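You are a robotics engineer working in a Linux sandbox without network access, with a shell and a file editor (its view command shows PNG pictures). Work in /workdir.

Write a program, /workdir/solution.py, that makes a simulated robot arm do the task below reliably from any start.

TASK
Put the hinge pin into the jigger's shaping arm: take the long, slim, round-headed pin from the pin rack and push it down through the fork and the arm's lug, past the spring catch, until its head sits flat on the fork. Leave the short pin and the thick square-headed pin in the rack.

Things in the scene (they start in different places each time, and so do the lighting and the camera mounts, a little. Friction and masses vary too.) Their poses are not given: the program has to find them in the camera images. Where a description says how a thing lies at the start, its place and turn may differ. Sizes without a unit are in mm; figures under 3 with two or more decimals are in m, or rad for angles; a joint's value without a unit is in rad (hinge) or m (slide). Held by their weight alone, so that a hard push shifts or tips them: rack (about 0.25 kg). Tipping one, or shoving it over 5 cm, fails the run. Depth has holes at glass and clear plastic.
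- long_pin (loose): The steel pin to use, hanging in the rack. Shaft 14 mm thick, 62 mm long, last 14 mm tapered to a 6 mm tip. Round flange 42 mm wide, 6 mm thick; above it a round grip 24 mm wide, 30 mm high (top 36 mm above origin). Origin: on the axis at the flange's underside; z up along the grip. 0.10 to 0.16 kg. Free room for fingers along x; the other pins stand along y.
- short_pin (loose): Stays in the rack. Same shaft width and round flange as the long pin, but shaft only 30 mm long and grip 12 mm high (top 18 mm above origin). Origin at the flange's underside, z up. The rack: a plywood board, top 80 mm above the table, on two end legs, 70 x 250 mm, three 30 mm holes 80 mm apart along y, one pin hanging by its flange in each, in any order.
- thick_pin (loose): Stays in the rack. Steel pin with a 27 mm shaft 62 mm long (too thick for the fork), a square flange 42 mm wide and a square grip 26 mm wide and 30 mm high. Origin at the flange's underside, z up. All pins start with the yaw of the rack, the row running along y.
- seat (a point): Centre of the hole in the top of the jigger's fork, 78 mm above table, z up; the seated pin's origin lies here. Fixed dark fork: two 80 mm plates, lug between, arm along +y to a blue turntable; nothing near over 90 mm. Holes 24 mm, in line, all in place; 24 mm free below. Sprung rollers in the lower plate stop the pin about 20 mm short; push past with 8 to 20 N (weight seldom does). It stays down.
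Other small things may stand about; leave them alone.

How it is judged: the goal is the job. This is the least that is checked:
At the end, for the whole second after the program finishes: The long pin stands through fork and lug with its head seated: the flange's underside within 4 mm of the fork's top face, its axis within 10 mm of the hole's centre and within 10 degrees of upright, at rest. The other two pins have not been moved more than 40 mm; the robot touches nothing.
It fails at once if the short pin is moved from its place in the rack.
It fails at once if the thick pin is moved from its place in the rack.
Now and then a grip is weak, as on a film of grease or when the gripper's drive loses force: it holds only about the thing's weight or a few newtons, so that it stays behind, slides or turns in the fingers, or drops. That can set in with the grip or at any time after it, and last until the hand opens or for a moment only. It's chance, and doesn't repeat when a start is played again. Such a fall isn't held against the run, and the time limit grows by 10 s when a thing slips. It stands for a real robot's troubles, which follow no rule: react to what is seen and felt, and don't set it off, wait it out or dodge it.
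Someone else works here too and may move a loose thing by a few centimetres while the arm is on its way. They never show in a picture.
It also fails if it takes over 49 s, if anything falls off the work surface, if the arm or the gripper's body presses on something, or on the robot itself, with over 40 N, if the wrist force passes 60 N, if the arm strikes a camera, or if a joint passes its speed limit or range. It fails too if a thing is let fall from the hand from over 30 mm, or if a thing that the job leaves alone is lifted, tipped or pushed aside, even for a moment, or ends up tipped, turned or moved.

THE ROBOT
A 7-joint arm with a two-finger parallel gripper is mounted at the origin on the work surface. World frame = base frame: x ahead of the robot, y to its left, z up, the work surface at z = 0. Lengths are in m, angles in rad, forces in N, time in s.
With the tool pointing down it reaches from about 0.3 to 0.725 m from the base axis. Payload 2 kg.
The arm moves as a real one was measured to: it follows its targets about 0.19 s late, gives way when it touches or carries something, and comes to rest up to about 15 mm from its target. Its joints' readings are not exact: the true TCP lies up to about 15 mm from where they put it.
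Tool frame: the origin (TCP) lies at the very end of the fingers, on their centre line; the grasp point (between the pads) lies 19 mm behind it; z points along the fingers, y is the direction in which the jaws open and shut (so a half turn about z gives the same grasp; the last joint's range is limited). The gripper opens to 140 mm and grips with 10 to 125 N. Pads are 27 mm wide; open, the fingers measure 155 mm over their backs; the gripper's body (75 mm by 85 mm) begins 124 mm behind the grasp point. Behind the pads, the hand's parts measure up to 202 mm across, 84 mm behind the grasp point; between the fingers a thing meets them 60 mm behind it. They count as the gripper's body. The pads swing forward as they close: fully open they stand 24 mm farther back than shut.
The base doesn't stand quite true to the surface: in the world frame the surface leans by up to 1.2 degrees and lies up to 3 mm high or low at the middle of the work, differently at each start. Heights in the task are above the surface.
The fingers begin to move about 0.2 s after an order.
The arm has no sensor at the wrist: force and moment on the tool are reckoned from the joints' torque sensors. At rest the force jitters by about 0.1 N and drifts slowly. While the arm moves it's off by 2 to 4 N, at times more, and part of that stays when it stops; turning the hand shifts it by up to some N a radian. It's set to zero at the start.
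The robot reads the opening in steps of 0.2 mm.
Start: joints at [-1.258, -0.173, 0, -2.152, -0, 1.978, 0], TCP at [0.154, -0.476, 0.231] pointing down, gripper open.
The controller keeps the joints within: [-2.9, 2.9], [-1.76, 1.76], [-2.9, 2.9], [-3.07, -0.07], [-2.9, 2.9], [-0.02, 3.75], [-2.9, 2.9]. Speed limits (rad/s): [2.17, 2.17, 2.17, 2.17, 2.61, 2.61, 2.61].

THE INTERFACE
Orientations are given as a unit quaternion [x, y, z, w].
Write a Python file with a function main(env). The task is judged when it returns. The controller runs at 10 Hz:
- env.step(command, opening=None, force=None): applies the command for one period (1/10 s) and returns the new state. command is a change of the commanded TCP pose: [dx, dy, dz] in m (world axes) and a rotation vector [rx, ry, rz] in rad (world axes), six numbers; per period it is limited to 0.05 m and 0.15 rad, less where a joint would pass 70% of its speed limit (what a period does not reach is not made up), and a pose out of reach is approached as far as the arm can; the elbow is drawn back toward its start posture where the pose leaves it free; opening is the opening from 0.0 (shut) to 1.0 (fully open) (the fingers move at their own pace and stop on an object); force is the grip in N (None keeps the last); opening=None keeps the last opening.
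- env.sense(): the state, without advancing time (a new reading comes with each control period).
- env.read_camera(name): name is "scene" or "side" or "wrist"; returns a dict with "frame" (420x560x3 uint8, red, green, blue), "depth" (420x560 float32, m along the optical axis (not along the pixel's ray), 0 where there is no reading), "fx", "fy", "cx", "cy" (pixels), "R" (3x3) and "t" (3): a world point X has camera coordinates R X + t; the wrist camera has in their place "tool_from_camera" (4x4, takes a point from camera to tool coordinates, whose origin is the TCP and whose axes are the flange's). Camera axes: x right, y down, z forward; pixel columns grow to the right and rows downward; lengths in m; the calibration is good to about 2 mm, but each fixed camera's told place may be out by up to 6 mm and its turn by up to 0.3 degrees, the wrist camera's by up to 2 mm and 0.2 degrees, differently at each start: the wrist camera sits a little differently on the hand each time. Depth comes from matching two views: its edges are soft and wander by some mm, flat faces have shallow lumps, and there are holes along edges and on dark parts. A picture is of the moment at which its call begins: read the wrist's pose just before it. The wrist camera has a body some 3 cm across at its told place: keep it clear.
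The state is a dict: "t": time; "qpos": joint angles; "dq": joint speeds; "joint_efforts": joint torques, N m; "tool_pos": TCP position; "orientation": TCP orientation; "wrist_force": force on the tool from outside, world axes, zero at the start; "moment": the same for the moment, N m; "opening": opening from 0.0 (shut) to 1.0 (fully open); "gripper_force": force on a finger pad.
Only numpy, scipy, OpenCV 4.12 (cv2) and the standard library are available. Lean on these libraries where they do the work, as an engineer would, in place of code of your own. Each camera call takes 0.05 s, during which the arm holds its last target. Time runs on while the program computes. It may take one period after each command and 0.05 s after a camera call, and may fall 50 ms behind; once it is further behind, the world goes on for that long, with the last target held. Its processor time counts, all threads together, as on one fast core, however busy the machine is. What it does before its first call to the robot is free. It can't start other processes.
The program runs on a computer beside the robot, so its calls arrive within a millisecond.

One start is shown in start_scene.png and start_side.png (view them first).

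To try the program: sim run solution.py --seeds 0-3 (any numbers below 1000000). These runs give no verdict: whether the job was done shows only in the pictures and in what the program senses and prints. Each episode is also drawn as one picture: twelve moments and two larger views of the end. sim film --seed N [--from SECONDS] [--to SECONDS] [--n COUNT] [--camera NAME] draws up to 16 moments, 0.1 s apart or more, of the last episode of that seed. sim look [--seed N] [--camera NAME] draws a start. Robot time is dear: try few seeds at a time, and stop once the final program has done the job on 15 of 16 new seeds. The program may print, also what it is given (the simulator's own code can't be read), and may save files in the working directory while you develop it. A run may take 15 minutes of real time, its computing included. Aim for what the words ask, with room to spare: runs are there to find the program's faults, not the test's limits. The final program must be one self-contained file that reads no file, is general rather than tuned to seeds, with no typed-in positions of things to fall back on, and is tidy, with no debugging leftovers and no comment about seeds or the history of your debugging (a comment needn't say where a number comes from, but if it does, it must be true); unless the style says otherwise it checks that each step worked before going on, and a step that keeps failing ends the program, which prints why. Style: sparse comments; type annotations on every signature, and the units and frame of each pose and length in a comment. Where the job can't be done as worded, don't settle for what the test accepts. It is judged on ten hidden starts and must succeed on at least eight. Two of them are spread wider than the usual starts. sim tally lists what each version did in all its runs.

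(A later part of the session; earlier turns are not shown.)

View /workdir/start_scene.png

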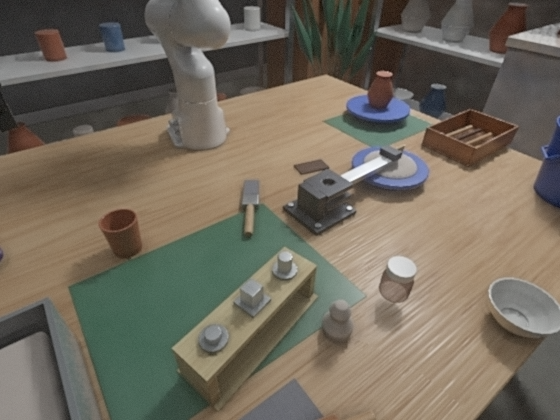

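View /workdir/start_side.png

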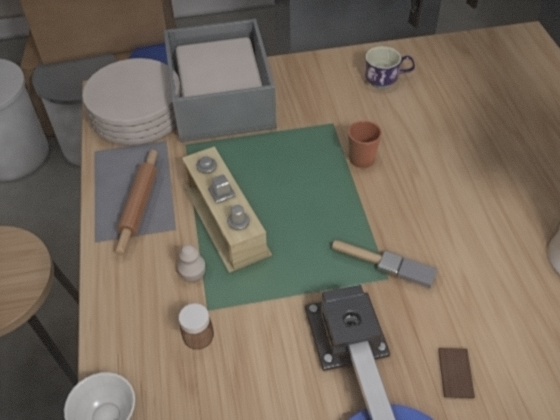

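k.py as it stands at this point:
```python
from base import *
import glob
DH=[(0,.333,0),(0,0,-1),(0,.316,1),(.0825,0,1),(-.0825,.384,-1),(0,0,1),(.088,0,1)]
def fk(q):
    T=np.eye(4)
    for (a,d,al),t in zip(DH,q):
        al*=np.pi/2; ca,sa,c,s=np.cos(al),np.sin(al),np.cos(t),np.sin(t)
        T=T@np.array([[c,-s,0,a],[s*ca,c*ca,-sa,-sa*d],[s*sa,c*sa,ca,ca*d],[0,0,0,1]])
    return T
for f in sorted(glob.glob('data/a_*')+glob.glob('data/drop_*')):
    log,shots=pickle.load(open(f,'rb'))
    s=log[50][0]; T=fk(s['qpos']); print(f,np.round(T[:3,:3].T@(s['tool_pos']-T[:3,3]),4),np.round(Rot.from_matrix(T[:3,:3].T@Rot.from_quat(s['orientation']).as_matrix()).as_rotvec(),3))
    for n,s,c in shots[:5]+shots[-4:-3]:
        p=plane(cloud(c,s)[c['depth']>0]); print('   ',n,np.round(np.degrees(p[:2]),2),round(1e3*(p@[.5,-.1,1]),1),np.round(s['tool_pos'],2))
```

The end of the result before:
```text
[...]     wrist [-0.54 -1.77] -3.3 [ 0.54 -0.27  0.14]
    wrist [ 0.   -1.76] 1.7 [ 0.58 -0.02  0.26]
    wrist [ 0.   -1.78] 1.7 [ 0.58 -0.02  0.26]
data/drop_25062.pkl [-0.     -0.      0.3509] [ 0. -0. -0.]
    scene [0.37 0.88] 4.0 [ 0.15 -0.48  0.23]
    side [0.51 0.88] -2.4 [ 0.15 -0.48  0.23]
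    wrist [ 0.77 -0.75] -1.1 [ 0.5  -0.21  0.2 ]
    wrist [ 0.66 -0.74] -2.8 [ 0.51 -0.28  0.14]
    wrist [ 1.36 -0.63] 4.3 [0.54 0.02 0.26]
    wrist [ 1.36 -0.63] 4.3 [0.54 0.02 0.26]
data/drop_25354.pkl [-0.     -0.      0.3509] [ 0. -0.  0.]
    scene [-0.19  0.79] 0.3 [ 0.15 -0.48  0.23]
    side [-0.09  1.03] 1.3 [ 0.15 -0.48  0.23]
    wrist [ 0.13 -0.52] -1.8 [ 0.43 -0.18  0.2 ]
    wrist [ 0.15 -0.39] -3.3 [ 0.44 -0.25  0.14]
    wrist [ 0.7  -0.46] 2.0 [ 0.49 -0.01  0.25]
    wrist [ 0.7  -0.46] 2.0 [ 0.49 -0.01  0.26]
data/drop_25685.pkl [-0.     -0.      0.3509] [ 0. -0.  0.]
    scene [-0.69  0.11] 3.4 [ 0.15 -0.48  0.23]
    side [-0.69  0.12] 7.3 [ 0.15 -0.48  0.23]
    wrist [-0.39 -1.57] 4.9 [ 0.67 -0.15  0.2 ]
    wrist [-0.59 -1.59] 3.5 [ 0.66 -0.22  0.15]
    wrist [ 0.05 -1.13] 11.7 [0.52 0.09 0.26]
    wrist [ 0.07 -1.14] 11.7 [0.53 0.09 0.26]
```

```bash
cd /workdir; cat > solution.py <<'E'
"""Take the long pin from the rack and seat it in the jigger's fork.

Lengths are in m, angles in rad, forces in N, times in s. Unless a comment says
otherwise, positions and poses are in the table frame: the robot's base frame,
turned about its origin so that z is normal to the work surface. A height is
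measured from that surface. The tool frame has its origin at the fingertips
(TCP), z along the fingers and y along the jaws' travel.
"""
from __future__ import annotations

from collections import deque
from collections.abc import Callable, Iterator
from dataclasses import dataclass
from itertools import product
from typing import Any

import cv2
import numpy as np
from scipy import ndimage
from scipy.optimize import least_squares
from scipy.spatial.transform import Rotation as Rot

cv2.setNumThreads(1)

Array = np.ndarray
Guard = Callable[[], None]

UP = np.array([0.0, 0.0, 1.0])
PERIOD = 0.1  # s

# The long pin: m along its axis from the flange's underside, and radii in m.
PIN_TOP, FLANGE_TOP, PIN_TIP = 0.036, 0.006, -0.062
GRIP_RADIUS, FLANGE_RADIUS, SHAFT_RADIUS = 0.012, 0.021, 0.007
PIN_PARTS = (  # radius, from, to
    (GRIP_RADIUS, FLANGE_TOP, PIN_TOP),
    (FLANGE_RADIUS, 0.0, FLANGE_TOP),
    (SHAFT_RADIUS, PIN_TIP + 0.006, 0.0),
)
ROUND_HEAD_SPAN = 0.030  # m; the round head spans 24 mm, the square one 37 mm
LYING_PITCH = 0.29  # rad; a lying pin rests on its flange and one of its ends

# Heights, m.
FORK_HEIGHT = 0.078
CARRY_HEIGHT = 0.200  # of the pin's origin; its tip then clears the other pins
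LOOK_HEIGHT = 0.200  # of the TCP
SEARCH_HEIGHT = 0.240  # of the TCP

# The hand, m.
STROKE = 0.140
PAD_HALF_WIDTH = 0.0135
LOOK_GAP, PICK_GAP, NARROW_GAP = 0.100, 0.056, 0.046
FLANGE_CLEARANCE = 0.005

GRIP_FORCE, TOUCH_FORCE, PUSH_FORCE = 60.0, 9.0, 28.0  # N
ATTEMPTS = 6

# The arm: modified DH rows (a in m, d in m, alpha in rad), the last ending at the TCP.
LINKS = (
    (0.0, 0.333, 0.0), (0.0, 0.0, -np.pi / 2), (0.0, 0.316, np.pi / 2),
    (0.0825, 0.0, np.pi / 2), (-0.0825, 0.384, -np.pi / 2), (0.0, 0.0, np.pi / 2),
    (0.088, 0.351, np.pi / 2),
)
# rad; the joints' ranges less a margin, larger where the arm would stretch out or fold up.
JOINT_LOW = np.array([-2.7, -1.6, -2.7, -2.85, -2.7, 0.7, -2.8])
JOINT_HIGH = np.array([2.7, 1.6, 2.7, -0.75, 2.7, 3.6, 2.8])


class Setback(Exception):
    """A step went wrong; the job can go on once the pin has been found again."""


class Failure(Exception):
    """The job cannot go on."""


# ---------------------------------------------------------------- geometry

@dataclass(frozen=True)
class Pose:
    p: Array  # m, table frame
    r: Rot  # tool frame to table frame

    def shifted(self, offset: Array) -> Pose:
        return Pose(self.p + offset, self.r)

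    def at_z(self, z: float) -> Pose:
        return self.shifted((z - self.p[2]) * UP)


@dataclass(frozen=True)
class Pin:
    origin: Array  # m, flange's underside; table frame, or tool frame for a held pin
    axis: Array  # unit vector toward the head, same frame

    def at(self, along: float) -> Array:
        return self.origin + along * self.axis

    def seen_from(self, hand: Pose) -> Pin:
        """This pin (table frame) in the tool frame of `hand`."""
        return Pin(hand.r.inv().apply(self.origin - hand.p), hand.r.inv().apply(self.axis))

    def distance(self, points: Array) -> Array:
        """Signed distance (m) of points from the pin's surface."""
        along = (points - self.origin) @ self.axis
        radial = np.linalg.norm(points - self.origin - along[..., None] * self.axis, axis=-1)
        parts = []
        for radius, low, high in PIN_PARTS:
            dr, da = radial - radius, np.maximum(low - along, along - high)
            parts.append(np.hypot(dr.clip(0), da.clip(0)) + np.maximum(dr, da).clip(None, 0))
        return np.min(parts, axis=0)


def unit(vector: Array) -> Array:
    return vector / np.linalg.norm(vector)


def angle(a: Array, b: Array) -> float:
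    return float(np.arccos(np.clip(a @ b, -1.0, 1.0)))


def turn(source: Array, target: Array) -> Rot:
    """The smallest rotation that takes one direction into the other."""
    return Rot.align_vectors([target], [source])[0]


def pointing_down(yaw: float) -> Rot:
    return Rot.from_euler("xz", [np.pi, yaw])


def swing_and_yaw(pose: Pose) -> Array:
    """Tilt (rotation vector) and yaw of the tool, the yaw unwrapped as the last joint needs."""
    swing = turn(-UP, pose.r.apply(UP))
    x_axis = (swing.inv() * pose.r).apply([1.0, 0.0, 0.0])
    bearing = np.arctan2(pose.p[1], pose.p[0])
    yaw = (np.arctan2(x_axis[1], x_axis[0]) - bearing + np.pi) % (2 * np.pi) - np.pi + bearing
    return np.append(swing.as_rotvec(), yaw)


def path(start: Pose, goal: Pose, speed: float) -> list[Pose]:
    """One pose per period along a straight, smoothly timed move; peak `speed` in m/s."""
    first, last = swing_and_yaw(start), swing_and_yaw(goal)
    length = np.linalg.norm(goal.p - start.p)
    duration = max(1.5 * length / speed, np.sqrt(6.0 * length), 2 * PERIOD,
                   1.8 * np.linalg.norm((last - first)[:3]), 1.3 * abs(last[3] - first[3]))
    u = np.linspace(0.0, 1.0, int(np.ceil(duration / PERIOD)) + 1)[1:]
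    poses = []
    for share in u * u * (3 - 2 * u):
        angles = first + share * (last - first)
        poses.append(Pose(start.p + share * (goal.p - start.p),
                          Rot.from_rotvec(angles[:3]) * pointing_down(angles[3])))
    return poses


def kinematics(joints: Array) -> tuple[Array, Array]:
    """The TCP's 4x4 pose (m, base frame) and its Jacobian."""
    frame, frames = np.eye(4), []
    for (a, d, alpha), q in zip(LINKS, joints):
        c, s, ca, sa = np.cos(q), np.sin(q), np.cos(alpha), np.sin(alpha)
        frame = frame @ [[c, -s, 0, a], [s * ca, c * ca, -sa, -sa * d],
                         [s * sa, c * sa, ca, ca * d], [0, 0, 0, 1]]
        frames.append(frame)
    axes, origins = np.array(frames)[:, :3, 2], np.array(frames)[:, :3, 3]
    return frame, np.vstack([np.cross(axes, frame[:3, 3] - origins).T, axes.T])


def reachable(joints: Array, waypoints: list[Pose]) -> bool:
    """Whether the arm, now at `joints`, can follow the waypoints well inside its ranges."""
    for start, goal in zip(waypoints, waypoints[1:]):
        for pose in path(start, goal, 0.4)[::-2][::-1]:
            for _ in range(2):
                frame, jacobian = kinematics(joints)
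                twist = (pose.r * Rot.from_matrix(frame[:3, :3]).inv()).as_rotvec()
                error = np.r_[pose.p - frame[:3, 3], twist]
                elbow = -0.1 * joints[2] * np.eye(7)[2]
                damped = jacobian @ jacobian.T + 1e-4 * np.eye(6)
                joints = joints + elbow + jacobian.T @ np.linalg.solve(damped, error - jacobian @ elbow)
            if np.linalg.norm(error) > 0.03 or np.any((joints < JOINT_LOW) | (joints > JOINT_HIGH)):
                return False
    return True


# ---------------------------------------------------------------- perception

def camera_points(shot: dict[str, Any]) -> Array:
    """One point per pixel (m, camera frame), NaN where there is no depth."""
    depth = np.where(shot["depth"] > 0, shot["depth"], np.nan)
    rows, columns = np.ogrid[:depth.shape[0], :depth.shape[1]]
    return np.dstack([depth * (columns - shot["cx"]) / shot["fx"],
                      depth * (rows - shot["cy"]) / shot["fy"], depth])


def fit_table(points: Array) -> tuple[Array, float]:
    """Normal of the work surface and its distance (m) from the origin of the points' frame."""
    points = points[::6, ::6].reshape(-1, 3)
    points = points[(np.abs(points[:, 2]) < 0.04) & (np.hypot(points[:, 0], points[:, 1]) < 0.9)]
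    if len(points) < 200:
        raise Failure("the work surface is not in view")
    design = np.c_[points[:, :2], np.ones(len(points))]
    plane = np.array([0.0, 0.0, np.median(points[:, 2])])
    for tolerance in (0.015, 0.008, 0.005, 0.003):
        near = np.abs(design @ plane - points[:, 2]) < tolerance
        plane = np.linalg.lstsq(design[near], points[near, 2], rcond=None)[0]
    return unit(np.r_[-plane[:2], 1.0]), float(plane[2])


class HeightMap:
    """The greatest height (m) seen in each cell of a grid on the table; -1 where unseen."""

    CORNER = np.array([0.10, -0.60])  # m, table frame
    SIZE = np.array([0.80, 1.20])  # m

    def __init__(self, points: Array, cell: float) -> None:
        """`points` hold x, y and height; `cell` is the grid's pitch in m."""
        self.cell = cell
        self.grid = np.full(np.round(self.SIZE / cell).astype(int), -1.0, np.float32)
        points = points[points[..., 2] < 0.16]
        index = ((points[:, :2] - self.CORNER) // cell).astype(int)
        inside = np.all((index >= 0) & (index < self.grid.shape), axis=1)
        np.maximum.at(self.grid, tuple(index[inside].T), points[inside, 2].astype(np.float32))
        closed = cv2.morphologyEx(self.grid, cv2.MORPH_CLOSE, np.ones((3, 3), np.uint8))
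        self.grid = np.where(self.grid < -0.5, closed, self.grid)

    def at(self, points: Array) -> Array:
        index = ((points[..., :2] - self.CORNER) // self.cell).astype(int)
        index = index.clip(0, np.array(self.grid.shape) - 1)
        return self.grid[index[..., 0], index[..., 1]]

    def position(self, index: Array) -> Array:
        return self.CORNER + (np.asarray(index) + 0.5) * self.cell

    def between(self, low: float, high: float) -> Array:
        return ((self.grid > low) & (self.grid < high)).astype(np.float32)

    def match(self, layers: list[tuple[Array, Callable[[Array, Array], Array]]]) -> tuple[Array, float, float]:
        """Place (m), yaw and score at which the layers best fill their shapes (x, y -> mask)."""
        steps = np.arange(-33, 34) * self.cell
        x, y = np.meshgrid(steps, steps, indexing="ij")
        found = []
        for yaw in np.radians(np.arange(-90, 90, 6)):
            score = np.zeros_like(self.grid)
            for layer, shape in layers:
                mask = shape(x * np.cos(yaw) + y * np.sin(yaw), y * np.cos(yaw) - x * np.sin(yaw))
                score += cv2.filter2D(layer, -1, np.float32(mask / mask.sum()), borderType=cv2.BORDER_CONSTANT)
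            found.append((self.position(np.unravel_index(score.argmax(), score.shape)), yaw, score.max()))
        return max(found, key=lambda match: match[2])


def box(x: Array, y: Array, half_x: float, half_y: float) -> Array:
    return (np.abs(x) < half_x) & (np.abs(y) < half_y)


@dataclass(frozen=True)
class Survey:
    """What the fixed cameras show at the start; places are good to about 2 cm."""

    level: Rot  # base frame to table frame
    heights: HeightMap
    rack: Array  # m, x and y of the rack's centre
    rack_yaw: float
    fork: Array  # m, x and y of the fork's hole


def survey(env: Any) -> Survey:
    shots = [env.read_camera(name) for name in ("scene", "side")]
    clouds = [(camera_points(shot) - shot["t"]) @ shot["R"] for shot in shots]
    planes = [fit_table(cloud) for cloud in clouds]
    level = turn(unit(sum(normal for normal, _ in planes)), UP)
    heights = HeightMap(np.array([np.dstack([cloud @ level.as_matrix()[:2].T, cloud @ normal - offset])
                                  for cloud, (normal, offset) in zip(clouds, planes)]), 0.005)
    tall = heights.between(0.068, 0.16)
    rack, rack_yaw, rack_score = heights.match([
        (heights.between(0.068, 0.125), lambda x, y: box(x, y, 0.035, 0.125)),
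        (-tall, lambda x, y: box(x, y, 0.06, 0.15) & ~box(x, y, 0.04, 0.13))])
    cells = heights.position(np.moveaxis(np.indices(tall.shape), 0, -1)) - rack
    x, y = np.moveaxis(cells @ Rot.from_euler("z", rack_yaw).as_matrix()[:2, :2], -1, 0)
    off_rack = ~box(x, y, 0.045, 0.135)
    fork, _, fork_score = heights.match([
        (heights.between(0.068, 0.09) * off_rack, lambda x, y: box(x, y + 0.008, 0.04, 0.048)),
        (-tall * off_rack, lambda x, y: box(x, y + 0.008, 0.065, 0.073) & ~box(x, y + 0.008, 0.045, 0.053)),
        (0.5 * heights.between(0.045, 0.075) * off_rack, lambda x, y: box(x, y - 0.09, 0.012, 0.04))])
    if rack_score < 0.55 or fork_score < 0.8:
        raise Failure("the fixed cameras do not show both the rack and the fork")
    return Survey(level, heights, rack, rack_yaw, fork)


class View:
    """A picture from the wrist camera, as a point for each pixel."""

    def __init__(self, shot: dict[str, Any], hand: Pose, gap: float) -> None:
        """`hand` is the tool's pose as read and `gap` the opening in m."""
        self.shot = shot
        mount = shot["tool_from_camera"]
        self.local = camera_points(shot) @ mount[:3, :3].T + mount[:3, 3]  # m, tool frame
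        # The surface is level, so whatever slope it shows is an error in the hand's read tilt.
        normal, offset = fit_table(self.local @ hand.r.as_matrix().T + hand.p)
        self.correction = turn(normal, UP)
        self.hand = Pose(hand.p, self.correction * hand.r)
        self.floor = hand.p[2] - (hand.p @ normal - offset)  # m, z of the surface
        x, y, z = np.moveaxis(self.local, -1, 0)
        pads = (z < 0.003) & box(x, np.abs(y) - gap / 2 - 0.008, 0.02, 0.013)
        self.is_hand = pads | ((z < -0.045) & box(x, y, 0.06, 0.12))
        self.points = self.local @ self.hand.r.as_matrix().T + hand.p  # m, table frame
        self.points[self.is_hand] = np.nan
        self.height = self.points[..., 2] - self.floor

    def near(self, centre: Array, radius: float) -> Array:
        return np.hypot(self.points[..., 0] - centre[0], self.points[..., 1] - centre[1]) < radius

    def pixels(self, local: Array) -> Array:
        """Row and column of points given in m in the tool frame."""
        shot, mount = self.shot, self.shot["tool_from_camera"]
        x, y, z = np.moveaxis((local - mount[:3, 3]) @ mount[:3, :3], -1, 0)
        return np.array([y / z * shot["fy"] + shot["cy"], x / z * shot["fx"] + shot["cx"]])


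def outline(points: Array) -> tuple[Array, float, float]:
    """Centre (m), area (m^2) and greatest span (m) of the points' hull, seen from above."""
    hull = cv2.convexHull(np.float32(points[:, :2] * 1e3))
    moments = cv2.moments(hull)
    centre = np.array([moments["m10"], moments["m01"]]) / max(moments["m00"], 1e-6)
    return centre * 1e-3, moments["m00"] * 1e-6, 2e-3 * cv2.minEnclosingCircle(hull)[1]


def find_heads(view: View, centre: Array, radius: float) -> list[tuple[float, Pin]]:
    """Span (m) and pose of each tall upright pin head in full view near `centre`, narrowest first."""
    raised = np.uint8(view.near(centre, radius + 0.03) & (view.height > 0.107) & (view.height < 0.15))
    count, labels = cv2.connectedComponents(cv2.medianBlur(raised, 3))
    by_hand = cv2.dilate(np.uint8(view.is_hand), np.ones((7, 7), np.uint8)) > 0
    heads = []
    for label in range(1, count):
        blob = (labels == label) & (raised > 0)
        if blob.sum() < 100:
            continue
        blob &= view.height > np.percentile(view.height[blob], 80) - 0.006
        middle, area, span = outline(view.points[blob])
        whole = 300e-6 < area < 950e-6 and area > 0.42 * span ** 2 and not by_hand[blob].any()
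        if whole and np.linalg.norm(middle - centre[:2]) < radius:
            heads.append((span, Pin(np.r_[middle, np.median(view.points[blob][:, 2]) - PIN_TOP], UP)))
    return sorted(heads, key=lambda head: head[0])


def find_standing(view: View, centre: Array, radius: float) -> Pin | None:
    heads = find_heads(view, centre, radius)
    return heads[0][1] if heads and heads[0][0] < ROUND_HEAD_SPAN else None


def find_racked(view: View, rack: Array) -> Pin | None:
    """The long pin, if both it and the plainly wider square head are seen in the rack."""
    heads = find_heads(view, rack, 0.15)
    if len(heads) == 2 and heads[0][0] < min(ROUND_HEAD_SPAN, heads[1][0] - 0.003):
        return heads[0][1]
    return None


def plate_z(view: View, centre: Array) -> float | None:
    """z (m) of the fork's top face around `centre`."""
    plate = view.near(centre, 0.04) & ~view.near(centre, 0.025) & (np.abs(view.height - FORK_HEIGHT) < 0.005)
    return float(np.median(view.points[plate][:, 2])) if plate.sum() > 200 else None


def find_hole(view: View, guess: Array) -> Array | None:
    """Centre (m) of the round gap in the fork's top face."""
    z = plate_z(view, guess)
    if z is None:
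        return None
    on_plate = view.near(guess, 0.08) & (np.abs(view.points[..., 2] - z) < 0.003)
    contours, tree = cv2.findContours(cv2.medianBlur(np.uint8(on_plate), 3), cv2.RETR_CCOMP, cv2.CHAIN_APPROX_NONE)
    for index, contour in enumerate(contours):
        pixels = tuple(contour[:, 0, ::-1].T)
        rim = view.points[pixels][on_plate[pixels]]
        if tree[0, index, 3] >= 0 and len(rim) > 25:
            centre, area, span = outline(rim)
            if 400e-6 < area < 900e-6 and span < 0.038:
                return np.r_[centre, z]
    return None


def fit_pin(points: Array, guess: Pin, tilt_weight: float = 0.0) -> Pin:
    """The pin whose surface best fits the points near `guess`; `tilt_weight` (m/rad) holds its axis."""
    across = np.linalg.svd(guess.axis[None])[2][1:]

    def moved(change: Array) -> Pin:
        return Pin(guess.origin + change[:3], unit(guess.axis + change[3:] @ across))

    def residuals(change: Array, chosen: Array) -> Array:
        gaps = moved(change).distance(chosen)
        return np.r_[0.002 * np.tanh(gaps / 0.002), tilt_weight * change[3:], 0.3 * change[:3]]

    points = points[np.linalg.norm(points - guess.origin, axis=-1) < 0.08]
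    change = np.zeros(5)
    for reach in (0.007, 0.003):
        chosen = points[moved(change).distance(points) < reach]
        change = least_squares(residuals, change, args=(chosen[::1 + len(chosen) // 500],),
                               x_scale=[1, 1, 1, 30, 30], ftol=1e-3, max_nfev=20).x
    return moved(change)


def find_held(view: View, expected: Pin) -> Pin | None:
    """The pin between the fingers (tool frame), which may have slid or turned from `expected`."""
    x, y, z = np.moveaxis(view.local, -1, 0)
    points = view.local[box(x, y, 0.08, 0.025) & (np.abs(z - 0.02) < 0.06) & ((np.abs(y) < 0.008) | (z > 0.003))]
    pivot = expected.at(0.02)
    guesses = []
    for twist, dx, dz in product(np.radians([0, -10, 10, -20, 20]), (0, -0.005, 0.005), np.arange(-1, 6) * 0.004):
        axis = Rot.from_euler("y", twist).apply(expected.axis)
        guesses.append(Pin(pivot + [dx, 0.0, dz] - 0.02 * axis, axis))
    sample = points[::1 + len(points) // 300]
    start = min(guesses, key=lambda pin: np.abs(pin.distance(sample)).clip(0, 0.003).sum())
    pin = fit_pin(points, start)
    return pin if np.sum(np.abs(pin.distance(points)) < 0.002) > 300 else None


def lying_misfit(heights: HeightMap, origins: Array, axes: Array) -> Array:
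    """How badly (m) lying pins, given by x, y, height and axis, agree with the height map."""
    crest = [(s, w, GRIP_RADIUS) for s in (0.012, 0.021, 0.030) for w in (-0.006, 0.0, 0.006)]
    crest += [(0.003, w, FLANGE_RADIUS) for w in (-0.013, -0.006, 0.0, 0.006, 0.013)]
    crest += [(s, 0.0, SHAFT_RADIUS) for s in np.linspace(-0.05, -0.012, 8)]
    beside = [(s, side * w, 0.0) for s, w in ((0.028, 0.02), (-0.02, 0.016), (-0.035, 0.016), (-0.05, 0.016))
              for side in (-1, 1)] + [(0.047, 0.0, 0.0), (-0.073, 0.0, 0.0)]
    along, across, radius = np.array(crest + beside).T[..., None]
    sides = np.cross(axes, UP)
    sides /= np.linalg.norm(sides, axis=-1, keepdims=True)
    samples = (origins[:, None] + along * axes[:, None] + across * sides[:, None]
               + np.sqrt((radius ** 2 - across ** 2).clip(0)) * np.cross(sides, axes)[:, None])
    excess = heights.at(samples) - samples[..., 2]
    return (np.abs(excess[:, :len(crest)]).clip(0, 0.01).mean(axis=1)
            + excess[:, len(crest):].clip(0, 0.01).mean(axis=1))


def find_lying(view: View, centre: Array, radius: float) -> Pin | None:
    """A grey pin lying on its side near `centre`, starting from the bumps its flange might make."""
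    region = view.near(centre, radius + 0.08)
    heights = HeightMap(view.points[region] - view.floor * UP, 0.002)
    smooth = cv2.GaussianBlur(heights.grid.clip(0), (0, 0), 1.0)
    peaks = np.argwhere((smooth == cv2.dilate(smooth, np.ones((7, 7), np.uint8))) & (smooth > 0.028))
    yaws, pitches = np.meshgrid(np.radians(np.arange(0, 360, 10)), [-LYING_PITCH, 0.0, LYING_PITCH])
    axes = Rot.from_euler("yz", np.c_[pitches.ravel(), yaws.ravel()]).apply([1.0, 0.0, 0.0])
    guesses = []
    for peak in peaks:
        origins = np.r_[heights.position(peak), heights.grid[tuple(peak)] - FLANGE_RADIUS] - 0.003 * axes
        if np.linalg.norm(origins[0, :2] - centre[:2]) < radius:
            misfits = lying_misfit(heights, origins, axes)
            best = misfits.argmin()
            guesses.append((misfits[best], Pin(origins[best] + view.floor * UP, axes[best])))
    region &= view.height > 0.008
    points, saturation = view.points[region], cv2.cvtColor(view.shot["frame"], cv2.COLOR_RGB2HSV)[region][:, 1]
    found = []
    for _, guess in sorted(guesses, key=lambda entry: entry[0])[:4]:
        pin = fit_pin(points, guess)
        misfit = lying_misfit(heights, pin.origin[None] - view.floor * UP, pin.axis[None])[0]
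        on_pin = np.abs(pin.distance(points)) < 0.002
        if misfit < 0.0045 and on_pin.sum() > 100 and np.median(saturation[on_pin]) < 70:
            found.append((misfit, pin))
    return min(found, key=lambda entry: entry[0])[1] if found else None
E
cat > off.py <<'E'
import pickle,glob,time,numpy as np,solution as S
from solution import *
class E:
    def __init__(s,sh): s.sh={n:c for n,_,c in sh[::-1]}
    def read_camera(s,n): return s.sh[n]
def load(f):
    log,shots=pickle.load(open(f,'rb')); t=time.process_time(); sv=survey(E(shots)); dt=time.process_time()-t
    return sv,[(s,c) for n,s,c in shots if n=='wrist'],dt
def mk(sv,s,c): return View(c,Pose(sv.level.apply(s['tool_pos']),sv.level*Rot.from_quat(s['orientation'])),s['opening']*.14)
mm=lambda x: None if x is None else np.round(np.asarray(x)*1e3,1)
def pp(p): return None if p is None else (mm(p.origin),np.round(p.axis,3))
if __name__=='__main__':
  for f in sorted(glob.glob('data/a_*')+glob.glob('data/drop_*')):
    sv,W,dt=load(f); print(f,mm(sv.rack),round(sv.rack_yaw,2),mm(sv.fork),round(dt,2))
    t=time.process_time(); V=[mk(sv,*w) for w in W]; print('  view t',(time.process_time()-t)/len(V))
    for v in V[:3 if 'a_' in f[4:] else 2]: print('   ',[(mm(s),mm(p.origin)) for s,p in find_heads(v,sv.rack,.15)])
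    if 'drop' in f:
        for v in V[-2:]:
            t=time.process_time(); p=find_lying(v,v.hand.p,.4); print('   lying',pp(p),mm(v.floor),round(time.process_time()-t,2))
        print('   hole',mm(find_hole(v,sv.fork)))
    else:
        pin=find_racked(V[0],sv.rack); pin=find_standing(V[2],pin.origin,.05); e=pin.seen_from(V[3].hand); print('   exp',pp(e))
        for v in V[3:10]:
            t=time.process_time(); p=find_held(v,e); print('   held',pp(p),p and mm(p.at(PIN_TIP)),round(time.process_time()-t,3),'hole',mm(find_hole(v,sv.fork)))
        p=find_standing(V[-1],sv.fork,.04); print('   end',pp(p),mm(plate_z(V[-1],p.origin)))
E
OMP_NUM_THREADS=1 python3 off.py
```

```text
data/a_21550.pkl [ 537.5 -192.5] 0.1 [592.5 147.5] 0.35
  view t 0.020779699999999998
    [(np.float64(25.3), array([ 550.3, -286.3,   80.1])), (np.float64(32.8), array([ 540.1, -207.2,   80.3]))]
    [(np.float64(23.6), array([ 548.8, -286.5,   80.4])), (np.float64(33.2), array([ 539.1, -208.3,   80.6]))]
    [(np.float64(25.0), array([ 549.3, -286.4,   80.1])), (np.float64(34.3), array([ 538.9, -207.3,   80.2]))]
   exp (array([-1.5, -2.3, 11.8]), array([-0.012,  0.006, -1.   ]))
   held (array([-11. ,  -5.2,  11.7]), array([ 0.011,  0.006, -1.   ])) [-11.7  -5.6  73.7] 0.026 hole None
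   held (array([-1.5, -0.7, 11.6]), array([-0.01 ,  0.033, -0.999])) [-0.9 -2.7 73.6] 0.016 hole None
   held (array([-1.7,  0.3, 11.6]), array([-0.017,  0.007, -1.   ])) [-0.6 -0.1 73.6] 0.017 hole [600.8 136.6  77.2]
   held (array([-1.9,  0.4, 11.6]), array([ 0.002,  0.01 , -1.   ])) [-2.  -0.2 73.6] 0.016 hole [600.  136.2  77.4]
   held (array([-1.8,  0.9, 11.7]), array([-0.011,  0.013, -1.   ])) [-1.1  0.1 73.7] 0.019 hole [600.7 136.3  77.5]
   held (array([-1.8, -0.3, 11.6]), array([-0.005,  0.004, -1.   ])) [-1.4 -0.5 73.6] 0.017 hole None
   held (array([-2. ,  0.4, 11.8]), array([ 0.009,  0.003, -1.   ])) [-2.5  0.2 73.8] 0.029 hole None
   end (array([601.2, 136.9,  77.2]), array([0., 0., 1.])) 77.3
data/a_23370.pkl [ 517.5 -212.5] 0.21 [432.5 117.5] 0.37
  view t 0.020117510909090915
    [(np.float64(25.9), array([ 533.8, -302.9,   87.2])), (np.float64(32.5), array([ 502.7, -145.5,   88. ]))]
    [(np.float64(24.2), array([ 533.4, -303.3,   88.2]))]
    [(np.float64(25.1), array([ 533.6, -302.6,   88.4]))]
   exp (array([-2.2, -1.3, 11.5]), array([-0.015, -0.004, -1.   ]))
   held (array([-12.6,  -4.5,  11.5]), array([-0.01 ,  0.001, -1.   ])) [-12.   -4.5  73.5] 0.025 hole None
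   held (array([-1.4,  0.5, 11.1]), array([-0.033,  0.002, -0.999])) [ 0.7  0.4 73.1] 0.016 hole None
   held (array([-1.9,  0.7, 11.2]), array([-0.016,  0.004, -1.   ])) [-0.9  0.4 73.2] 0.015 hole [441.2 114.6  84.8]
   held (array([-1.4,  1.6, 11. ]), array([-0.035, -0.002, -0.999])) [ 0.7  1.7 73. ] 0.019 hole [441.6 114.7  84.9]
   held (array([-1.8,  1.4, 11.2]), array([-0.022, -0.005, -1.   ])) [-0.4  1.7 73.2] 0.017 hole [441.8 115.3  85. ]
   held (array([-1.7,  0.3, 11.1]), array([-0.025,  0.025, -0.999])) [-0.2 -1.2 73.1] 0.018 hole None
   held (array([-13.8,  -2.2,  11.4]), array([ 0.006,  0.008, -1.   ])) [-14.2  -2.7  73.4] 0.026 hole None
   end (array([442.1, 115.7,  85.1]), array([0., 0., 1.])) 84.8
data/a_26320.pkl [ 427.5 -182.5] -0.21 [642.5 122.5] 0.35
  view t 0.013858682727272743
    [(np.float64(24.0), array([ 446.2, -116. ,   89.8])), (np.float64(32.0), array([ 427.2, -194.1,   89.7]))]
    [(np.float64(25.3), array([ 448.9, -114.9,   89.8])), (np.float64(34.8), array([ 430.3, -193.2,   89.6]))]
    [(np.float64(25.3), array([ 449., -114.,   90.]))]
   exp (array([-1.1,  3.3, 11.5]), array([-0.026, -0.007, -1.   ]))
   held (array([-1.8,  1.9, 11.6]), array([-0.002,  0.008, -1.   ])) [-1.7  1.5 73.6] 0.02 hole None
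   held (array([-0.7,  2.1, 11. ]), array([-0.032,  0.004, -0.999])) [ 1.3  1.9 72.9] 0.017 hole None
   held (array([-1.1,  2.4, 11.3]), array([-0.032,  0.009, -0.999])) [ 0.9  1.9 73.2] 0.017 hole [646.6 109.1  87.9]
   held (array([-0.8,  2.5, 11.1]), array([-0.034,  0.001, -0.999])) [ 1.3  2.4 73. ] 0.016 hole [646.8 109.6  88.1]
   held (array([-0.7,  2.5, 11. ]), array([-0.048,  0.013, -0.999])) [ 2.3  1.6 73. ] 0.016 hole [646.6 109.9  88.1]
   held (array([-1. ,  2.4, 11.1]), array([-0.036,  0.009, -0.999])) [ 1.3  1.8 73.1] 0.018 hole None
   held (array([-14.1,   1.9,   7.6]), array([-0.009,  0.005, -1.   ])) [-13.6   1.5  69.6] 0.025 hole None
   end (array([647.2, 109.5,  87.9]), array([0., 0., 1.])) 88.2
data/drop_19466.pkl [ 552.5 -167.5] -0.31 [637.5 102.5] 0.33
  view t 0.013650519999999963
    [(np.float64(24.3), array([ 523.9, -255.1,   82. ])), (np.float64(33.2), array([ 578.3, -104.4,   82.3]))]
    [(np.float64(24.0), array([ 523.7, -254.8,   82.1]))]
   lying (array([438.2, -62.6,  21.9]), array([0.817, 0.504, 0.281])) 3.0 0.13
   lying None 3.0 0.13
   hole [641.1  96.5  81.2]
data/drop_22771.pkl [ 422.5 -167.5] -0.31 [552.5  67.5] 0.33
  view t 0.013533231666666609
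    [(np.float64(23.3), array([ 422.6, -175.9,   68.8])), (np.float64(32.4), array([443.9, -99.4,  69.1]))]
    [(np.float64(23.7), array([ 424.6, -175.3,   68.5])), (np.float64(33.3), array([444.4, -98.2,  68.8]))]
   lying (array([407.5,  25.3,  10.7]), array([ 0.483,  0.828, -0.285])) -9.8 0.15
   lying (array([407.6,  24.8,  10.8]), array([ 0.504,  0.818, -0.277])) -9.7 0.15
   hole [556.8  58.3  67.8]
data/drop_22950.pkl [ 547.5 -182.5] -0.21 [592.5  82.5] 0.34
  view t 0.014076456666666607
    [(np.float64(24.6), array([ 534.6, -270.7,   87.4])), (np.float64(33.5), array([ 554.7, -192.8,   87.5]))]
    [(np.float64(24.6), array([ 533.9, -270.6,   88. ])), (np.float64(34.7), array([ 553.9, -193. ,   88.1]))]
   lying (array([ 398.5, -174.3,   25.5]), array([0.703, 0.663, 0.256])) 6.9 0.14
   lying None 7.0 0.14
   hole [600.   71.5  85.3]
data/drop_25062.pkl [ 507.5 -187.5] -0.1 [552.5 132.5] 0.35
  view t 0.013057954999999991
    [(np.float64(24.3), array([ 507.1, -279.6,   78.8])), (np.float64(33.3), array([ 510.7, -199.5,   78.9]))]
    [(np.float64(23.8), array([ 506.5, -278.8,   79.2])), (np.float64(33.1), array([ 509.8, -199.3,   79.2]))]
   lying None -1.1 0.13
   lying None -1.1 0.13
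   hole [557.  123.6  77.1]
data/drop_25354.pkl [ 442.5 -152.5] -0.1 [532.5 167.5] 0.33
  view t 0.012884238333333334
    [(np.float64(23.9), array([ 439.7, -242.8,   80.8])), (np.float64(33.3), array([ 443.8, -162.8,   81.4]))]
    [(np.float64(24.3), array([ 438.8, -243. ,   81.2])), (np.float64(33.5), array([ 444.2, -162.5,   81.2]))]
   lying (array([410.6, 114.9,  22.6]), array([ 0.321,  0.902, -0.288])) 1.5 0.12
   lying (array([410.3, 115.2,  22.6]), array([ 0.32 ,  0.905, -0.279])) 1.5 0.12
   hole [535.4 159.5  79.6]
data/drop_25685.pkl [ 672.5 -117.5] -0.21 [497.5 147.5] 0.33
  view t 0.012049300000000004
    [(np.float64(24.5), array([ 659. , -215.6,   91.4])), (np.float64(32.7), array([ 674.6, -136.9,   91.7]))]
    [(np.float64(23.9), array([ 658.5, -215.6,   91.8])), (np.float64(33.1), array([ 673. , -137.5,   92. ]))]
   lying (array([373.6, 294.8,  32.6]), array([ 0.96 , -0.049,  0.277])) 13.5 0.13
   lying (array([373.5, 295.2,  32.5]), array([ 0.959, -0.049,  0.278])) 13.5 0.13
   hole [504.5 137.6  91.1]
```

```bash
cd /workdir; sed 's/^        if misfit < 0.0045/        print("     ",np.round([_*1e3,misfit*1e3],1),on_pin.sum(),np.median(saturation[on_pin]),np.round(pin.origin*1e3),np.round(pin.axis,2))\n&/' solution.py > /tmp/solution.py; cp off.py /tmp/; OMP_NUM_THREADS=1 python3 /tmp/off.py | grep -e drop -e lying -e '^      '
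```

```text
data/drop_19466.pkl [ 552.5 -167.5] -0.31 [637.5 102.5] 0.32
      [4.5 2.4] 795 19.0 [438. -63.  22.] [0.82 0.5  0.28]
      [5.1 5.9] 647 21.0 [ 556. -176.   82.] [-0.94 -0.28 -0.22]
      [5.9 6. ] 397 17.0 [461. -47.  21.] [-0.77 -0.58  0.26]
      [6.1 6.6] 566 3.0 [893.  79.  33.] [ 0.95 -0.11  0.29]
   lying (array([438.2, -62.6,  21.9]), array([0.817, 0.504, 0.281])) 3.0 0.13
      [4.9 7.6] 734 40.5 [ 552. -179.   80.] [-0.24  0.97  0.07]
      [5.2 7.4] 577 3.0 [897.  80.  31.] [ 0.92 -0.09  0.38]
      [5.4 6. ] 652 12.0 [763. -25.  61.] [-0.99 -0.11  0.07]
      [5.5 5.9] 655 21.0 [438. -66.  24.] [0.76 0.64 0.13]
   lying None 3.0 0.13
data/drop_22771.pkl [ 422.5 -167.5] -0.31 [552.5  67.5] 0.32
      [4.9 2.5] 918 20.0 [407.  25.  11.] [ 0.48  0.83 -0.28]
      [5.4 7.1] 668 55.0 [ 405. -251.   71.] [ 0.17 -0.97  0.16]
      [6.  7.7] 467 95.0 [ 817. -276.   14.] [-0.87 -0.48  0.09]
      [6.1 8.5] 643 1.0 [542. 133.  47.] [ 0.95  0.22 -0.22]
   lying (array([407.5,  25.3,  10.7]), array([ 0.483,  0.828, -0.285])) -9.8 0.13
      [4.7 2.1] 924 22.0 [408.  25.  11.] [ 0.5   0.82 -0.28]
      [5.3 6.3] 969 10.0 [821.  42.  48.] [-0.87  0.49  0.01]
      [5.3 6.1] 649 39.0 [ 406. -252.   68.] [ 0.9   0.36 -0.24]
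      [5.5 8.1] 641 96.0 [ 815. -275.   15.] [-0.09 -0.99  0.13]
   lying (array([407.6,  24.8,  10.8]), array([ 0.504,  0.818, -0.277])) -9.7 0.13
data/drop_22950.pkl [ 547.5 -182.5] -0.21 [592.5  82.5] 0.3
      [2.6 1.6] 672 16.0 [ 398. -174.   26.] [0.7  0.66 0.26]
      [5.5 6.4] 649 23.0 [ 575. -116.   86.] [ 0.94  0.22 -0.25]
      [6.  6.7] 840 6.0 [817.  74.  66.] [-0.99 -0.13  0.03]
      [6.6 6.8] 698 7.0 [575. 110.  73.] [ 0.95 -0.31  0.06]
   lying (array([ 398.5, -174.3,   25.5]), array([0.703, 0.663, 0.256])) 6.9 0.12
      [5.5 6.1] 792 59.0 [ 579. -117.   86.] [ 0.34 -0.93  0.13]
      [5.8 6.6] 610 7.0 [611. 168.  61.] [ 1.   -0.03 -0.03]
      [6.  6.1] 516 7.0 [631. 171.  57.] [-0.85  0.42  0.33]
      [6.1 6. ] 632 7.0 [635. 156.  61.] [-0.61  0.79 -0.01]
   lying None 7.0 0.13
data/drop_25062.pkl [ 507.5 -187.5] -0.1 [552.5 132.5] 0.3
      [5.2 6.2] 495 9.0 [558. -51.  18.] [-0.98 -0.18  0.01]
      [5.6 6.5] 685 62.0 [ 518. -124.   78.] [-0.57  0.81  0.12]
      [5.7 6.8] 787 3.0 [771.  55.  60.] [ 0.95  0.29 -0.09]
      [5.8 6.5] 380 27.0 [ 505. -212.   97.] [0.34 0.89 0.32]
   lying None -1.1 0.12
      [5.1 5.9] 499 8.0 [559. -50.  18.] [-0.98 -0.18  0.02]
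      [5.2 6.4] 794 3.0 [797.  52.  58.] [-0.8   0.6   0.01]
      [5.4 5.4] 662 59.0 [ 519. -121.   77.] [ 0.61 -0.79  0.09]
      [5.7 6.6] 437 17.0 [ 520. -203.   98.] [-0.29  0.89  0.34]
   lying None -1.1 0.12
data/drop_25354.pkl [ 442.5 -152.5] -0.1 [532.5 167.5] 0.32
      [3.2 0.7] 1164 23.0 [411. 115.  23.] [ 0.32  0.9  -0.29]
      [5.3 5.9] 688 18.0 [449. -78.  80.] [ 0.9  -0.38 -0.19]
      [5.4 6.8] 491 71.0 [ 453. -263.   72.] [ 0.96 -0.27 -0.11]
      [5.4 5.5] 392 100.0 [ 804. -245.   26.] [ 0.22  0.92 -0.33]
   lying (array([410.6, 114.9,  22.6]), array([ 0.321,  0.902, -0.288])) 1.5 0.13
      [4.3 1. ] 1129 22.0 [410. 115.  23.] [ 0.32  0.91 -0.28]
      [5.1 7.5] 265 102.0 [ 802. -242.   21.] [-0.44  0.85  0.28]
      [5.5 5.9] 806 62.5 [454. -75.  81.] [ 0.6  -0.78  0.17]
      [6.  7.3] 537 17.0 [ 441. -154.  101.] [ 0.45 -0.79 -0.42]
   lying (array([410.3, 115.2,  22.6]), array([ 0.32 ,  0.905, -0.279])) 1.5 0.13
data/drop_25685.pkl [ 672.5 -117.5] -0.21 [497.5 147.5] 0.33
      [3. 1.] 1340 34.0 [374. 295.  33.] [ 0.96 -0.05  0.28]
      [5.  5.3] 943 17.0 [528. 285.  61.] [-0.92 -0.18  0.35]
      [5.6 7.7] 397 70.0 [ 676. -236.   83.] [ 0.97  0.16 -0.17]
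      [5.7 5.1] 731 88.0 [519. 292.  60.] [-0.95 -0.03  0.3 ]
   lying (array([373.6, 294.8,  32.6]), array([ 0.96 , -0.049,  0.277])) 13.5 0.14
      [2.5 1.6] 1326 35.0 [374. 295.  32.] [ 0.96 -0.05  0.28]
      [5.4 5. ] 895 19.0 [526. 293.  61.] [-0.94 -0.06  0.34]
      [5.7 7.5] 950 3.0 [522. 282.  63.] [-0.91 -0.25  0.34]
      [6.  6.3] 574 9.0 [760.  74.  72.] [ 0.6 -0.8 -0. ]
   lying (array([373.5, 295.2,  32.5]), array([ 0.959, -0.049,  0.278])) 13.5 0.14
```

```bash
cd /workdir; python3 - <<'E'
s=open('solution.py').read()
i=s.index('def lying_misfit')
s=s[:i]+'''def lying_misfit(heights: HeightMap, origins: Array, axes: Array) -> Array:
    """How badly (m) a lying pin agrees with the map, for each origin (x, y, height) and each axis."""
    crest = [(s, w, GRIP_RADIUS) for s in (0.013, 0.029) for w in (-0.006, 0.0, 0.006)]
    crest += [(0.003, w, FLANGE_RADIUS) for w in (-0.012, -0.006, 0.0, 0.006, 0.012)]
    crest += [(s, 0.0, SHAFT_RADIUS) for s in np.linspace(-0.048, -0.012, 6)]
    beside = [(s, side * w, 0.0) for s, w in ((0.028, 0.02), (-0.022, 0.016), (-0.045, 0.016)) for side in (-1, 1)]
    along, across, radius = np.array(crest + beside + [(0.047, 0.0, 0.0), (-0.073, 0.0, 0.0)]).T[..., None]
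    sides = np.cross(axes, UP)
    sides /= np.linalg.norm(sides, axis=-1, keepdims=True)
    offsets = (along * axes[:, None] + across * sides[:, None]
               + np.sqrt((radius ** 2 - across ** 2).clip(0)) * np.cross(sides, axes)[:, None])
    misfits = []
    for offset in offsets:
        samples = origins[:, None] + offset
        excess = heights.at(samples) - samples[..., 2]
        misfits.append(np.abs(excess[:, :len(crest)]).clip(0, 0.01).mean(axis=1)
                       + 0.6 * excess[:, len(crest):].clip(0, 0.01).mean(axis=1))
    return np.transpose(misfits)


def find_lying(view: View, centre: Array, radius: float) -> Pin | None:
    """A grey pin lying on its side near `centre`, on the table or on top of the rack or the fork."""
    region = view.near(centre, radius + 0.08)
    heights = HeightMap(view.points[region] - view.floor * UP, 0.002)
    crests = heights.grid > cv2.dilate(heights.grid, np.ones((3, 3), np.uint8)) - 0.003
    cells = 2 * np.argwhere((crests * (heights.between(0.032, 0.056) + heights.between(0.11, 0.125)))[::2, ::2])
    origins = np.c_[heights.position(cells), heights.grid[tuple(cells.T)] - FLANGE_RADIUS + 0.002]
    origins = origins[np.linalg.norm(origins[:, :2] - centre[:2], axis=1) < radius]
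    if not len(origins):
        return None
    pitch_and_yaw = list(product((-LYING_PITCH, LYING_PITCH), np.radians(np.arange(0, 360, 10))))
    axes = Rot.from_euler("yz", pitch_and_yaw).apply([1.0, 0.0, 0.0])
    misfits = lying_misfit(heights, origins, axes)
    region &= view.height > 0.008
    points, saturation = view.points[region], cv2.cvtColor(view.shot["frame"], cv2.COLOR_RGB2HSV)[region][:, 1]
    found = []
    for _ in range(4):
        place, direction = np.unravel_index(misfits.argmin(), misfits.shape)
        pin = fit_pin(points, Pin(origins[place] + view.floor * UP, axes[direction]))
        misfit = lying_misfit(heights, pin.origin[None] - view.floor * UP, pin.axis[None]).item()
        on_pin = np.abs(pin.distance(points)) < 0.002
        if misfit < 0.0035 and on_pin.sum() > 100 and np.median(saturation[on_pin]) < 70:
            found.append((misfit, pin))
        misfits[np.linalg.norm(origins - origins[place], axis=1) < 0.015] = np.inf
    return min(found, key=lambda entry: entry[0])[1] if found else None
'''
s=s.replace("ROUND_HEAD_SPAN = 0.030","ROUND_HEAD_SPAN = 0.029")
open('solution.py','w').write(s)
E
sed 's/^        if misfit < 0.0035/        print("     ",len(origins),np.round([misfits.min()*1e3,misfit*1e3],1),on_pin.sum(),np.median(saturation[on_pin]),np.round(pin.origin*1e3),np.round(pin.axis,2))\n&/' solution.py > /tmp/solution.py; OMP_NUM_THREADS=1 python3 /tmp/off.py | grep -e drop -e lying -e '^      '
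```

```text
data/drop_19466.pkl [ 552.5 -167.5] -0.31 [637.5 102.5] 0.32
      307 [2.9 2.2] 795 19.0 [438. -63.  22.] [0.82 0.5  0.28]
      307 [4.2 4.9] 535 97.0 [ 815. -254.   24.] [-0.22  0.93 -0.28]
      307 [4.7 5.4] 393 16.0 [459. -46.  21.] [-0.7  -0.67  0.22]
      307 [5.5 6.2] 465 3.0 [899.  74.  29.] [ 0.96 -0.2   0.18]
   lying (array([438.2, -62.6,  21.9]), array([0.817, 0.504, 0.281])) 3.0 0.12
      302 [2.8 3.9] 606 17.0 [443. -59.  24.] [0.81 0.51 0.28]
      302 [3.8 3.6] 541 97.0 [ 815. -255.   24.] [-0.22  0.93 -0.28]
      302 [4.7 5.3] 408 15.0 [462. -50.  22.] [-0.89 -0.41  0.21]
      302 [5.3 7.5] 250 99.0 [ 827. -344.   32.] [ 0.97  0.   -0.26]
   lying None 3.0 0.12
data/drop_22771.pkl [ 422.5 -167.5] -0.31 [552.5  67.5] 0.31
      169 [3.9 4. ] 885 93.0 [ 811. -275.   14.] [ 0.13 -0.98  0.16]
      169 [5.5 6.6] 396 24.0 [388.   3.  11.] [-0.66 -0.74 -0.11]
      169 [5.5 6.3] 434 15.0 [449. -98.  86.] [ 0.14 -0.98 -0.15]
      169 [5.8 5.7] 630 42.0 [403.  36.   8.] [ 0.24  0.92 -0.32]
   lying None -9.8 0.12
      176 [3.6 5.2] 621 95.0 [ 815. -275.   14.] [-0.02 -0.98  0.2 ]
      176 [5.3 6.8] 442 14.0 [449. -98.  86.] [ 0.17 -0.97 -0.16]
      176 [5.5 6. ] 637 45.0 [404.  36.   8.] [ 0.26  0.92 -0.3 ]
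      176 [5.9 6.6] 402 25.0 [388.   3.  11.] [-0.7  -0.7  -0.13]
   lying None -9.7 0.13
data/drop_22950.pkl [ 547.5 -182.5] -0.21 [592.5  82.5] 0.33
      175 [3.2 1.6] 679 16.0 [ 399. -174.   25.] [0.7  0.67 0.25]
      175 [5.3 5.9] 368 14.0 [ 418. -156.   25.] [-0.71 -0.64  0.29]
      175 [5.6 6.5] 566 12.0 [ 557. -190.  107.] [0.69 0.65 0.32]
      175 [6.1 7.7] 222 14.0 [856. 115.  38.] [-0.86  0.47 -0.19]
   lying (array([ 398.7, -174.3,   25.4]), array([0.699, 0.669, 0.253])) 6.9 0.12
      162 [2.1 1.8] 690 16.0 [ 399. -174.   26.] [0.71 0.66 0.27]
      162 [5.1 6. ] 358 13.0 [ 418. -155.   26.] [-0.66 -0.7   0.26]
      162 [5.4 6.9] 649 13.0 [ 557. -187.  102.] [-0.35  0.92  0.19]
      162 [6.6 8.7] 252 14.0 [863. 121.  36.] [-0.84  0.49 -0.23]
   lying (array([ 399.1, -174.4,   26.1]), array([0.706, 0.655, 0.268])) 7.0 0.12
data/drop_25062.pkl [ 507.5 -187.5] -0.1 [552.5 132.5] 0.33
      192 [4.1 2.5] 918 11.0 [549. -55.  20.] [ 0.95  0.16 -0.28]
      192 [5.2 7.3] 443 19.0 [ 515. -196.   96.] [ 0.78 -0.6  -0.18]
      192 [6.2 8.3] 517 15.0 [869. 177.  26.] [ 0.89  0.38 -0.26]
      192 [6.6 8.9] 270 19.0 [825. 136.  27.] [-0.51 -0.82 -0.24]
   lying (array([549.1, -54.8,  19.8]), array([ 0.946,  0.161, -0.282])) -1.1 0.13
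      199 [3.9 2.7] 894 12.0 [548. -55.  20.] [ 0.94  0.19 -0.28]
      199 [5.1 6.5] 505 15.0 [ 516. -202.   99.] [0.63 0.72 0.3 ]
      199 [6.1 6.3] 457 11.0 [891.  87.  24.] [ 0.96 -0.11  0.27]
      199 [6.3 7.9] 328 16.0 [844. 172.  21.] [-0.88 -0.31 -0.36]
   lying (array([548.2, -54.7,  19.8]), array([ 0.941,  0.188, -0.282])) -1.1 0.12
data/drop_25354.pkl [ 442.5 -152.5] -0.1 [532.5 167.5] 0.33
      256 [3.4 4.5] 642 100.0 [ 803. -239.   26.] [-0.32 -0.93  0.16]
      256 [4.  1.3] 1163 23.0 [411. 115.  23.] [ 0.32  0.9  -0.29]
      256 [5.1 7. ] 690 24.0 [ 447. -155.   97.] [-0.35  0.91  0.2 ]
      256 [5.3 5.8] 446 103.0 [ 802. -263.   29.] [ 0.01  1.   -0.  ]
   lying (array([410.5, 114.7,  22.6]), array([ 0.323,  0.902, -0.286])) 1.5 0.14
      254 [4.2 6. ] 437 99.0 [ 809. -241.   26.] [ 0.27  0.93 -0.23]
      254 [5.3 1.4] 1131 22.0 [410. 115.  23.] [ 0.32  0.91 -0.28]
      254 [5.4 7. ] 548 18.0 [ 451. -157.   98.] [0.61 0.72 0.33]
      254 [5.6 6. ] 399 24.0 [404.  98.  17.] [0.59 0.76 0.27]
   lying (array([410.4, 115.2,  22.6]), array([ 0.315,  0.907, -0.28 ])) 1.5 0.13
data/drop_25685.pkl [ 672.5 -117.5] -0.21 [497.5 147.5] 0.35
      351 [3.3 1.1] 1341 34.0 [374. 295.  33.] [ 0.96 -0.05  0.28]
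      351 [4.8 5.2] 554 26.0 [394. 291.  32.] [-0.91  0.35  0.24]
      351 [5.2 6.6] 568 100.0 [478. 317.  39.] [-0.22 -0.97 -0.02]
      351 [5.2 7.6] 612 101.0 [471. 289.  39.] [ 0.51  0.86 -0.02]
   lying (array([373.6, 294.8,  32.6]), array([ 0.959, -0.048,  0.278])) 13.5 0.14
      367 [2.7 1.5] 1328 35.0 [374. 295.  32.] [ 0.96 -0.05  0.28]
      367 [5.  5.5] 610 31.0 [400. 291.  32.] [-0.95  0.21  0.24]
      367 [5.2 6.8] 533 101.0 [482. 315.  39.] [-0.4  -0.91 -0.01]
      367 [5.2 7. ] 685 118.0 [554. 279.  39.] [-0.43  0.9   0.02]
   lying (array([373.5, 295.2,  32.5]), array([ 0.959, -0.049,  0.278])) 13.5 0.14
```

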